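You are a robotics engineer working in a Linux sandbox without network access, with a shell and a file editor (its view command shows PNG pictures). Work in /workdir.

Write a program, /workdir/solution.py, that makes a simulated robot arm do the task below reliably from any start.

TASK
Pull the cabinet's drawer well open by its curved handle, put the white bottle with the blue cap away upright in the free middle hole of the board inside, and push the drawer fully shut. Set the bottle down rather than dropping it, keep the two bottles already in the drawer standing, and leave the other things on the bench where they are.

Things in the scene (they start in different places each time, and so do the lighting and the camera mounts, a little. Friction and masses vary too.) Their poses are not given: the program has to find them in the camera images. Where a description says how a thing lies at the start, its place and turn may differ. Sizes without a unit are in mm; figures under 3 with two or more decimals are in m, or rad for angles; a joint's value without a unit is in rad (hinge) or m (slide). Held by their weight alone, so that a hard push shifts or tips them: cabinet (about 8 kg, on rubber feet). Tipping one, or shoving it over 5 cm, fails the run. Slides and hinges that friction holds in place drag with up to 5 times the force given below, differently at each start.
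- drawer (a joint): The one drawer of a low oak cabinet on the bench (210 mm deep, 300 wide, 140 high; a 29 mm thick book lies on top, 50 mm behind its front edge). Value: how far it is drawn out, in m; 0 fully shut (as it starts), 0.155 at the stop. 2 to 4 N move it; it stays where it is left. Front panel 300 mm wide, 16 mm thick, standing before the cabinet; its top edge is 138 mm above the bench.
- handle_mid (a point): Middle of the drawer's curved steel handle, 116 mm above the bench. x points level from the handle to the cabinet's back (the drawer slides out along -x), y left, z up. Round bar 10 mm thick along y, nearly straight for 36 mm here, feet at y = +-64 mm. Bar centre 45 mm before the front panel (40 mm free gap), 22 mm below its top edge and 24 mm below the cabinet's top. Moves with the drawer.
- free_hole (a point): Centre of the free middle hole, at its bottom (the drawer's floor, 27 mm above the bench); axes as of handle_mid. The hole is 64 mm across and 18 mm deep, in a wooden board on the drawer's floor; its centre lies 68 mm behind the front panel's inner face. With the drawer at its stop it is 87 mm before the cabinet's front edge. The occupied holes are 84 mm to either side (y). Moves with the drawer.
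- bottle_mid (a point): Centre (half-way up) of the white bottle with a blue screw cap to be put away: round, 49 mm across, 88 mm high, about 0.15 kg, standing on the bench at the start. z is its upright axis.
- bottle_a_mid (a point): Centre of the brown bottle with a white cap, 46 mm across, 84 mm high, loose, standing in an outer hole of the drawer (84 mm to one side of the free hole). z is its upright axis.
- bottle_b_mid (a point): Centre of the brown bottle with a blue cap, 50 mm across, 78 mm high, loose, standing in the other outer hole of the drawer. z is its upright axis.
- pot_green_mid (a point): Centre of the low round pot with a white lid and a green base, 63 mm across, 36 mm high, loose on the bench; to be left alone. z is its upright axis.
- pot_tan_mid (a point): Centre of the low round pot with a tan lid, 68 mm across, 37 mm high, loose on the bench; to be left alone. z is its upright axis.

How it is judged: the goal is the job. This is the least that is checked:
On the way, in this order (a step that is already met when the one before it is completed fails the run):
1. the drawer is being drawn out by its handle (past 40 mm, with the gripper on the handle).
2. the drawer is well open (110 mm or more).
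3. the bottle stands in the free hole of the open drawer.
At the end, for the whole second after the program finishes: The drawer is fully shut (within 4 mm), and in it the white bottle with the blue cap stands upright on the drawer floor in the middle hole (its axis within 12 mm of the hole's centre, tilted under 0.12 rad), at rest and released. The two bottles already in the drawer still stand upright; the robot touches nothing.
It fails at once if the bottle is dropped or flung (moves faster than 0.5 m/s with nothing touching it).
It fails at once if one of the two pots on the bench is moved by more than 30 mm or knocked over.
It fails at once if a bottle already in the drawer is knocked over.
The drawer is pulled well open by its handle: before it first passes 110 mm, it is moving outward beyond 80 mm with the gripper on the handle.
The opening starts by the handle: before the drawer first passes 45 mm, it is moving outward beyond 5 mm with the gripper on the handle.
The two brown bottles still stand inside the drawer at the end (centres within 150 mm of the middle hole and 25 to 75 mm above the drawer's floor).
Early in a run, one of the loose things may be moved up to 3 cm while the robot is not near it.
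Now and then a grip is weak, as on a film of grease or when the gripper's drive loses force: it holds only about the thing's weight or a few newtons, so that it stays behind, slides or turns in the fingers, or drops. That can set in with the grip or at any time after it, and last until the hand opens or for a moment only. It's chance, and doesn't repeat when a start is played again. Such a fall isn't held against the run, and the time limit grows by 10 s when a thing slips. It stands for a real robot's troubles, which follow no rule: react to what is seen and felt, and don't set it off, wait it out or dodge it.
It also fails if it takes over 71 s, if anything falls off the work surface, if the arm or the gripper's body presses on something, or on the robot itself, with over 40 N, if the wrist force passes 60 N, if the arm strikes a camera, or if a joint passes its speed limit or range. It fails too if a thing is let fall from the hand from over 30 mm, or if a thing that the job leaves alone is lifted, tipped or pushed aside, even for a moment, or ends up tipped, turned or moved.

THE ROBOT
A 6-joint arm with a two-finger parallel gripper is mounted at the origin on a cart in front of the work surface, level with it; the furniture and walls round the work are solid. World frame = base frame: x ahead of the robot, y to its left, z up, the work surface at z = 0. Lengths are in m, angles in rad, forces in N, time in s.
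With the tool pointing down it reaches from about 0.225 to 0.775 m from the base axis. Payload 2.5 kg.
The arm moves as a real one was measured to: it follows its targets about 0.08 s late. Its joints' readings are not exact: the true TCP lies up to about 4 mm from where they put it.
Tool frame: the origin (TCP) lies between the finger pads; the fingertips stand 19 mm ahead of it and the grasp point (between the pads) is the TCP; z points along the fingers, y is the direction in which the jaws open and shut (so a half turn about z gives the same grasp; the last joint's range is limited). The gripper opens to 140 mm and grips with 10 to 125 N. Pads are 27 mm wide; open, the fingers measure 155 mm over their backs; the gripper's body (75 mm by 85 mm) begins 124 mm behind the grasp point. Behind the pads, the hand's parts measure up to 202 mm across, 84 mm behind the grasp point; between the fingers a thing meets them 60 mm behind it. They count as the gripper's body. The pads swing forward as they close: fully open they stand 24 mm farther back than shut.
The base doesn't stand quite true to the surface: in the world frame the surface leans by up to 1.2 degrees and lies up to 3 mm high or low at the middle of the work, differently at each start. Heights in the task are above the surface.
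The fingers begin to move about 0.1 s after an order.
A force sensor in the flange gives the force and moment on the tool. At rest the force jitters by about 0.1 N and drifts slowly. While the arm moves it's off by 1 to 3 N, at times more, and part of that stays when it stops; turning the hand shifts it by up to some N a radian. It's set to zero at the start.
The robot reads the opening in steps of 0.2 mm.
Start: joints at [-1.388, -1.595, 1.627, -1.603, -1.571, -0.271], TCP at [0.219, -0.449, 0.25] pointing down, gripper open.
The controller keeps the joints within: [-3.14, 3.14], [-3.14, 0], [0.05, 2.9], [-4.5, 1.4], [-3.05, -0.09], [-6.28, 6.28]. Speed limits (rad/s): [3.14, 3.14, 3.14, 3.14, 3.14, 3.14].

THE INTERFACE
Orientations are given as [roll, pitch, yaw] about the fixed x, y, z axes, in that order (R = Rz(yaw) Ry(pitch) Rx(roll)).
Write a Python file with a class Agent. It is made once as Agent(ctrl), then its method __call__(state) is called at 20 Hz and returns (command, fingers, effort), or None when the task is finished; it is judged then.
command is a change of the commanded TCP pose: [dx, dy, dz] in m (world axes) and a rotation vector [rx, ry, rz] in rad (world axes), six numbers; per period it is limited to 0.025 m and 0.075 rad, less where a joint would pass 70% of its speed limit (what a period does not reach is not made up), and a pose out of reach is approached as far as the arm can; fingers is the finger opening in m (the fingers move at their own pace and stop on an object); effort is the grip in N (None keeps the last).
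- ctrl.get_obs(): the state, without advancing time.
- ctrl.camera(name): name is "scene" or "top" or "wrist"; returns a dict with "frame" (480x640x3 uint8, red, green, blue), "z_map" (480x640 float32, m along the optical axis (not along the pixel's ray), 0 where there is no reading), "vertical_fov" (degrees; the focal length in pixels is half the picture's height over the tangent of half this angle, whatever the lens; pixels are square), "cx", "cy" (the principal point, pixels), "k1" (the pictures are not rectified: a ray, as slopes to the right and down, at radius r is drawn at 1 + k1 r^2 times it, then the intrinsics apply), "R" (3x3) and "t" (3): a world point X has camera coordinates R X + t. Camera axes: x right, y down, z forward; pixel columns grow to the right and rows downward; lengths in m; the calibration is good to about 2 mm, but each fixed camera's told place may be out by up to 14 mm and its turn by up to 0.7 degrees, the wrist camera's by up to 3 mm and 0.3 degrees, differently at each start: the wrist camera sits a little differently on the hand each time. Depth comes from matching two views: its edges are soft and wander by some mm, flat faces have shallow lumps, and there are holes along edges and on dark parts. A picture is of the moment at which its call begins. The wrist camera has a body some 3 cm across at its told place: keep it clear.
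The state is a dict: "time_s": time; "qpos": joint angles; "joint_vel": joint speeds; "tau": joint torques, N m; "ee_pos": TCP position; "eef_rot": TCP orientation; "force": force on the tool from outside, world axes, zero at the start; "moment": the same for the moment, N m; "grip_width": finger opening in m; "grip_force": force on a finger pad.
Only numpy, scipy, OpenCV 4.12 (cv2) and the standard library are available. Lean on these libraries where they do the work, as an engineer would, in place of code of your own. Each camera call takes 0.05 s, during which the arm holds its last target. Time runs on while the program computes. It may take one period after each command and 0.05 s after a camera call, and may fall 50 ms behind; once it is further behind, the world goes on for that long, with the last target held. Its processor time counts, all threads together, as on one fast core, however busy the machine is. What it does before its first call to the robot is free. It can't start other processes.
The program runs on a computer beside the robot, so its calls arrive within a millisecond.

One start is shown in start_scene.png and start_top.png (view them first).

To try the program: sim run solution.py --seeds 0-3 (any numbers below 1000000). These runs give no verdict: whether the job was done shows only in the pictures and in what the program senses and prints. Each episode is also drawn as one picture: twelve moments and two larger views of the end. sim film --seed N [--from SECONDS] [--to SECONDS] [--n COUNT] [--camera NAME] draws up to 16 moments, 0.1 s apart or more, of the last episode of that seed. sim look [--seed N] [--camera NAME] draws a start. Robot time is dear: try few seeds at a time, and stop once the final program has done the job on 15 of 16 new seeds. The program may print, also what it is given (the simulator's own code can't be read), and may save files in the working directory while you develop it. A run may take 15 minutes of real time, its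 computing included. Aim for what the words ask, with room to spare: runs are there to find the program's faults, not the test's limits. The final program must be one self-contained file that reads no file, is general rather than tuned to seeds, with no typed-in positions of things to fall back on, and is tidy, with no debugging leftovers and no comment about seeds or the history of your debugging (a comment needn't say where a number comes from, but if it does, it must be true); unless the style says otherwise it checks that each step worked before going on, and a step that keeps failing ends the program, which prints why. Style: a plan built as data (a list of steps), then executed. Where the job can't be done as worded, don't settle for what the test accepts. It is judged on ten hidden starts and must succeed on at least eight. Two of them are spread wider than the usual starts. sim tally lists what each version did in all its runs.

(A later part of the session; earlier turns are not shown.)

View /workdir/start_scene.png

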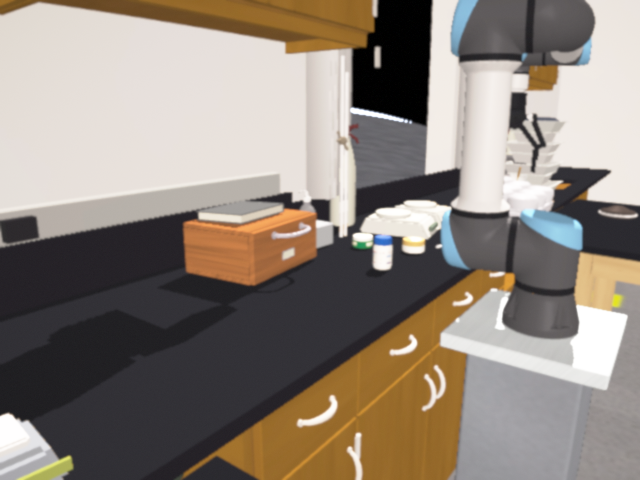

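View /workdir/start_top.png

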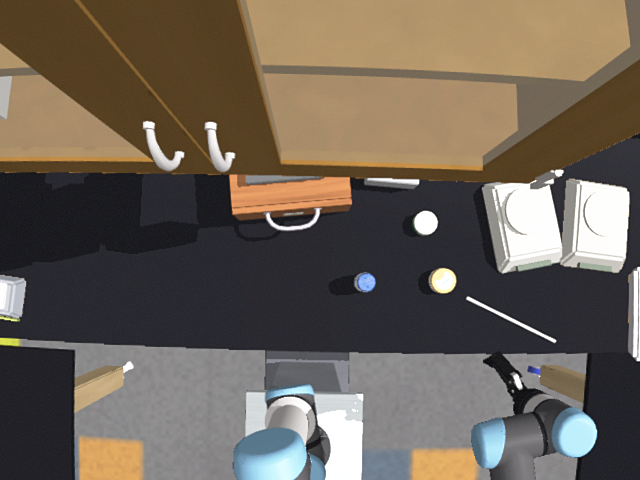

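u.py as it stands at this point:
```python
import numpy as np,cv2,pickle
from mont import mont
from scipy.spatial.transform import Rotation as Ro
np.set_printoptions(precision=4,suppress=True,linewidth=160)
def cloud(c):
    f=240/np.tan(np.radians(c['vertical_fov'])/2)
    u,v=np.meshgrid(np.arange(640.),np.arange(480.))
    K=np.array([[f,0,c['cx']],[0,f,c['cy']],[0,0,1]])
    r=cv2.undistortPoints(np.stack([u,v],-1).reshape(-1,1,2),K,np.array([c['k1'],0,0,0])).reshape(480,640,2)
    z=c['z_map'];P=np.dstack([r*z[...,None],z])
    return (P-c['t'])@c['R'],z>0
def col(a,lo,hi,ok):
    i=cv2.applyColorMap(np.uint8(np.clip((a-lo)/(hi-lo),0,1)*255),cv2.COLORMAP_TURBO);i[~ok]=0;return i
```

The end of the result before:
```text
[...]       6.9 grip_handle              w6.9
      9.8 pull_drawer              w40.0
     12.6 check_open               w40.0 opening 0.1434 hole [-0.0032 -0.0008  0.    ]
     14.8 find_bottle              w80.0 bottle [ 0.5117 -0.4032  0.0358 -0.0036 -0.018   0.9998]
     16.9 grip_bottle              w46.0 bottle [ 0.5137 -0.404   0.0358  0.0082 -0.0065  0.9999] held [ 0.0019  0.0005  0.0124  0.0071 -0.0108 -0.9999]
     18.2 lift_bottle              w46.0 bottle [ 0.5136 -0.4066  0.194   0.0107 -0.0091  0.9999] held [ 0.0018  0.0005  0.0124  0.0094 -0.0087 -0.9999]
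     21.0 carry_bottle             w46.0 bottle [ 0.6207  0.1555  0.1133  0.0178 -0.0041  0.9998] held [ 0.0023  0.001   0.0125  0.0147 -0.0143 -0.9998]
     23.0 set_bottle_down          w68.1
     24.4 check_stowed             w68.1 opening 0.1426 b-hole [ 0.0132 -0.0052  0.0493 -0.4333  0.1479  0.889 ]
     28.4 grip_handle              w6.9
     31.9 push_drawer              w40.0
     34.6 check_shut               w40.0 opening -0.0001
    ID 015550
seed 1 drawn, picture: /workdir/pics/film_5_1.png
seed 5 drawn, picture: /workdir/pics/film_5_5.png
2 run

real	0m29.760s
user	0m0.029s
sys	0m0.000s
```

```bash
cd /workdir; cat > v.py <<'E'
from u import *
import sys
d=pickle.load(open('d/r_%s.pk'%sys.argv[1],'rb'));ims=[]
for i,(n,s,st,c) in enumerate(d['L']):
    im=c['frame'][...,::-1].copy();cv2.putText(im,'%d %s %.1f'%(i,s,st['time_s']),(5,470),0,.8,(0,255,0),2);ims+=[im]
a=[int(x) for x in sys.argv[2:]] or [3,99]
mont(ims[a[0]:a[1]],'m.png',3)
E
cat > t.py <<'E'
from u import *
import sys
np.set_printoptions(precision=1)
d=pickle.load(open('d/r_%s.pk'%sys.argv[1],'rb'));p,R=d['cab']
for n,s,f in [x for x in d['T'] if float(sys.argv[2])<=x[1]['time_s']<=float(sys.argv[3])][::int(sys.argv[4])]:
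    print('%.2f'%s['time_s'],n[:12],R.inv().apply(s['ee_pos']-p)*1e3,R.inv().apply(s['force']),'%.1f %.1f'%(s['grip_width']*1e3,s['grip_force']))
E
python3 v.py 015550; python3 t.py 015550 4.8 10 3;python3 t.py 015550 21 24 2; python3 t.py 015550 27 32.2 3
```

View /workdir/m.png

View /workdir/pics/film_5_5.png

```text
4.80 grip_handle [-47.5  -0.2 180.2] [ 2.  -0.3 -0.9] 40.0 0.0
4.95 grip_handle [-45.9  -0.1 179.4] [1.4 0.2 0.6] 40.0 0.0
5.10 grip_handle [-45.9   0.  172.5] [2.3 1.3 0.7] 40.0 0.0
5.25 grip_handle [-45.9  -0.  158.5] [2.3 0.1 1. ] 40.0 0.0
5.40 grip_handle [-46.   -0.  141.9] [ 2.4  0.1 -0.7] 40.0 0.0
5.55 grip_handle [-46.   -0.  126.8] [ 3.1 -0.3 -0.9] 40.0 0.0
5.70 grip_handle [-46.1  -0.  117.5] [ 2.9 -0.7 -0.5] 40.0 0.0
5.85 grip_handle [-46.   -0.  115.9] [ 2.5 -0.8  0.7] 40.0 0.0
6.00 grip_handle [-46.  -0. 116.] [ 2.3 -0.6  0.6] 17.7 0.0
6.15 grip_handle [-47.8   0.  116. ] [-17.1  -3.2  11.8] 9.0 15.5
6.30 grip_handle [-48.   0. 116.] [-10.7  -2.1   7.5] 9.0 15.1
6.45 grip_handle [-48.4  -0.  116. ] [-0.1  0.   1.2] 9.0 14.7
6.60 grip_handle [-48.4  -0.  116. ] [0.4 0.5 1.4] 9.0 14.7
6.75 grip_handle [-48.4  -0.  116.1] [-0.4 -0.1  3. ] 6.9 53.0
6.90 pull_drawer [-48.4  -0.  116.1] [-0.6  0.3  3.1] 6.9 53.0
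7.05 pull_drawer [-48.6  -0.  116.1] [ 6.3  0.7 -1.4] 6.9 52.6
7.20 pull_drawer [-51.4  -0.1 116.1] [ 6.9  1.3 -1.9] 6.9 52.5
7.35 pull_drawer [-57.   -0.1 116. ] [ 7.2  1.1 -2.4] 6.9 52.5
7.50 pull_drawer [-64.9  -0.1 116. ] [ 8.4  1.  -2.6] 6.9 52.4
7.65 pull_drawer [-74.7  -0.2 116. ] [ 7.5  0.4 -3.3] 6.9 52.4
7.80 pull_drawer [-85.9  -0.2 116. ] [ 7.1  0.3 -2.9] 6.9 52.3
7.95 pull_drawer [-98.2  -0.3 115.9] [ 7.4  0.2 -3.8] 6.9 52.3
8.10 pull_drawer [-111.2   -0.4  115.9] [ 7.1 -0.2 -3.6] 6.9 52.3
8.25 pull_drawer [-124.4   -0.4  115.8] [ 7.5 -0.2 -3.8] 6.9 52.3
8.40 pull_drawer [-137.6   -0.5  115.7] [ 7.7 -1.4 -4.8] 6.9 52.3
8.55 pull_drawer [-150.4   -0.5  115.7] [ 7.6 -1.2 -3.9] 6.9 52.3
8.70 pull_drawer [-162.3   -0.6  115.6] [ 8.2 -3.1 -3.8] 6.9 52.3
8.85 pull_drawer [-172.9   -0.6  115.6] [ 6.9 -3.5 -3.4] 6.9 52.3
9.00 pull_drawer [-182.    -0.7  115.5] [ 6.5 -3.6 -3.8] 6.9 52.3
9.15 pull_drawer [-189.1   -0.7  115.5] [ 6.7 -3.2 -2.5] 6.9 52.3
9.30 pull_drawer [-193.7   -0.7  115.5] [ 6.6 -3.9 -2.4] 6.9 52.4
9.45 pull_drawer [-195.6   -0.7  115.5] [ 6.2 -4.1 -2.9] 6.9 52.4
9.60 pull_drawer [-196.1   -0.3  115.4] [ 2.6 -0.6  0.7] 29.2 0.0
9.75 pull_drawer [-196.1   -0.2  115.5] [ 2.1 -0.5  0.3] 40.0 0.0
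9.90 check_open [-196.3   -0.3  116.5] [ 2.   0.1 -0.6] 40.0 0.0
21.00 set_bottle_d [-62.9  -0.8 124.8] [-1.7 -3.2 -1.1] 46.0 39.7
21.15 set_bottle_d [-62.7  -0.7 124.1] [-0.9 -3.7  0.6] 46.0 39.7
21.25 set_bottle_d [-63.5  -0.3 119.5] [-0.6 -2.9  0.7] 46.0 39.7
21.35 set_bottle_d [-64.7   0.1 113.6] [-1.2 -1.9 -1. ] 46.0 39.7
21.45 set_bottle_d [-65.1   0.2 111.3] [-1.  -2.8 -1.3] 46.0 39.7
21.55 set_bottle_d [-65.    0.3 110.6] [-1.2 -3.  -0.6] 46.0 39.7
21.65 set_bottle_d [-65.    0.3 109.2] [-1.4 -3.  -0.7] 46.0 39.7
21.75 set_bottle_d [-65.    0.3 107.2] [-1.3 -3.2 -0.5] 46.0 39.7
21.85 set_bottle_d [-65.    0.3 104.6] [-1.1 -2.6 -1. ] 46.0 39.7
21.95 set_bottle_d [-65.    0.3 101.7] [-1.1 -3.4 -1.1] 46.0 39.7
22.05 set_bottle_d [-65.    0.3  98.5] [-1.  -3.1 -0.6] 46.0 39.7
22.15 set_bottle_d [-65.    0.3  95.1] [-1.5 -2.2 -0.5] 46.0 39.7
22.25 set_bottle_d [-65.    0.3  91.7] [-1.3 -2.4 -0.7] 46.0 39.7
22.35 set_bottle_d [-65.    0.3  88.4] [-1.3 -2.6 -0.4] 46.0 39.7
22.45 set_bottle_d [-65.    0.3  85.4] [-1.7 -2.9 -0.8] 46.0 39.7
22.55 set_bottle_d [-64.9   0.3  83.2] [-8.1 -4.2 17.9] 46.0 41.4
22.65 set_bottle_d [-64.4   0.3  83.4] [-0.9 -3.1  2.3] 46.0 40.0
22.75 set_bottle_d [-64.7   0.3  83.3] [-1.7 -2.7  0.3] 55.9 0.0
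22.85 set_bottle_d [-64.8   0.3  83.2] [-1.9 -2.6  0.5] 67.9 0.0
22.95 set_bottle_d [-64.8   0.3  83.2] [-1.8 -2.5  0.4] 68.1 0.0
23.05 check_stowed [-64.9   0.3  83.3] [-1.9 -2.8 -0.2] 68.1 0.0
23.15 check_stowed [-65.1   0.2  87.1] [-2.  -3.1 -1.8] 68.1 0.0
23.25 check_stowed [-65.1   0.3  98.9] [-2.5 -3.  -0.6] 68.1 0.0
23.35 check_stowed [-64.9   0.3 116.8] [-1.7 -3.2 -0. ] 68.1 0.0
23.45 check_stowed [-64.8   0.3 137.6] [-0.9 -3.  -0.5] 68.1 0.0
23.55 check_stowed [-64.7   0.4 158.3] [-3.1 -2.6 -0.8] 68.1 0.0
23.65 check_stowed [-64.6   0.4 175.7] [-2.5 -3.5  0.1] 68.1 0.0
23.75 check_stowed [-64.5   0.4 187. ] [-1.8 -3.8  0.8] 68.1 0.0
23.85 check_stowed [-65.9   0.4 190. ] [-0.2 -3.5 -0.6] 68.1 0.0
23.95 check_stowed [-73.2   0.2 189.9] [-1.7 -3.5  0. ] 68.1 0.0
27.00 grip_handle [-188.7   -0.   128. ] [ 2.5 -0.2 -0.1] 40.0 0.0
27.15 grip_handle [-188.8   -0.   117.6] [ 2.8  0.1 -0.3] 40.0 0.0
27.30 grip_handle [-188.7   -0.   115.9] [ 1.5 -0.2  0.1] 40.0 0.0
27.45 grip_handle [-189.    -0.   115.9] [-18.7  -1.9   9.8] 17.9 8.3
27.60 grip_handle [-188.5    0.   116. ] [ 2.7 -0.3  1. ] 8.7 18.1
27.75 grip_handle [-188.5    0.   116. ] [ 2.4 -0.3  1.2] 8.7 18.1
27.90 grip_handle [-188.5    0.   116. ] [ 2.4 -0.2  0.8] 8.7 18.1
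28.05 grip_handle [-188.5    0.   116. ] [ 2.5 -0.1  0.7] 8.7 18.1
28.20 grip_handle [-188.5    0.   116.1] [ 1.8 -0.6  2.2] 6.9 53.6
28.35 push_drawer [-188.5    0.   116.1] [ 1.7 -0.4  2.3] 6.9 53.6
28.50 push_drawer [-188.2   -0.   116. ] [-3.1 -1.1  5.6] 6.9 53.9
28.65 push_drawer [-185.     0.   116.1] [-3.9 -1.1  4.3] 6.9 53.8
28.80 push_drawer [-179.     0.   116.1] [-4.2 -1.1  3.3] 6.9 53.7
28.95 push_drawer [-170.5    0.1  116.1] [-3.4 -1.2  3.1] 6.9 53.7
29.10 push_drawer [-160.2    0.1  116.2] [-3.1 -0.4  3.3] 6.9 53.8
29.25 push_drawer [-148.4    0.2  116.2] [-3.1  0.9  4.6] 6.9 53.8
29.40 push_drawer [-135.7    0.2  116.3] [-2.9 -0.4  4. ] 6.9 53.8
29.55 push_drawer [-122.5    0.3  116.4] [-2.8  0.8  4.2] 6.9 53.8
29.70 push_drawer [-109.2    0.3  116.5] [-3.4  1.6  4.4] 6.9 53.8
29.85 push_drawer [-96.3   0.4 116.5] [-3.4  1.1  4.6] 6.9 53.8
30.00 push_drawer [-84.2   0.5 116.6] [-1.9  2.4  5.3] 6.9 53.8
30.15 push_drawer [-73.5   0.5 116.6] [-2.4  2.2  3.6] 6.9 53.7
30.30 push_drawer [-64.5   0.6 116.7] [-2.3  3.   4.1] 6.9 53.7
30.45 push_drawer [-57.6   0.6 116.8] [-2.2  3.2  4.8] 6.9 53.8
30.60 push_drawer [-53.5   0.6 116.8] [-2.1  3.4  4.4] 6.9 53.7
30.75 push_drawer [-52.4   0.6 116.9] [-2.4  2.7  3.6] 6.9 53.7
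30.90 push_drawer [-52.    0.6 116.9] [-2.5  2.5  3. ] 6.9 53.7
31.05 push_drawer [-51.2   0.7 116.9] [-2.4  2.7  2.9] 6.9 53.7
31.20 push_drawer [-50.    0.7 116.9] [-2.6  2.4  3. ] 6.9 53.7
31.35 push_drawer [-48.5   0.7 116.9] [-2.8  2.3  3.6] 6.9 53.7
31.50 push_drawer [-48.    0.8 116.9] [-12.7   0.5   9.4] 6.9 54.4
31.65 push_drawer [-48.2   0.8 116.8] [ 1.9 -0.8 -0.1] 16.8 0.0
31.80 push_drawer [-48.    0.7 116.8] [ 1.6 -0.3  0.1] 40.0 0.0
31.95 check_shut [-48.1   0.7 116.9] [ 2.  -0.5 -0.8] 40.0 0.0
32.10 check_shut [-48.3   0.6 125.7] [ 1.9 -0.8 -1.8] 40.0 0.0
```

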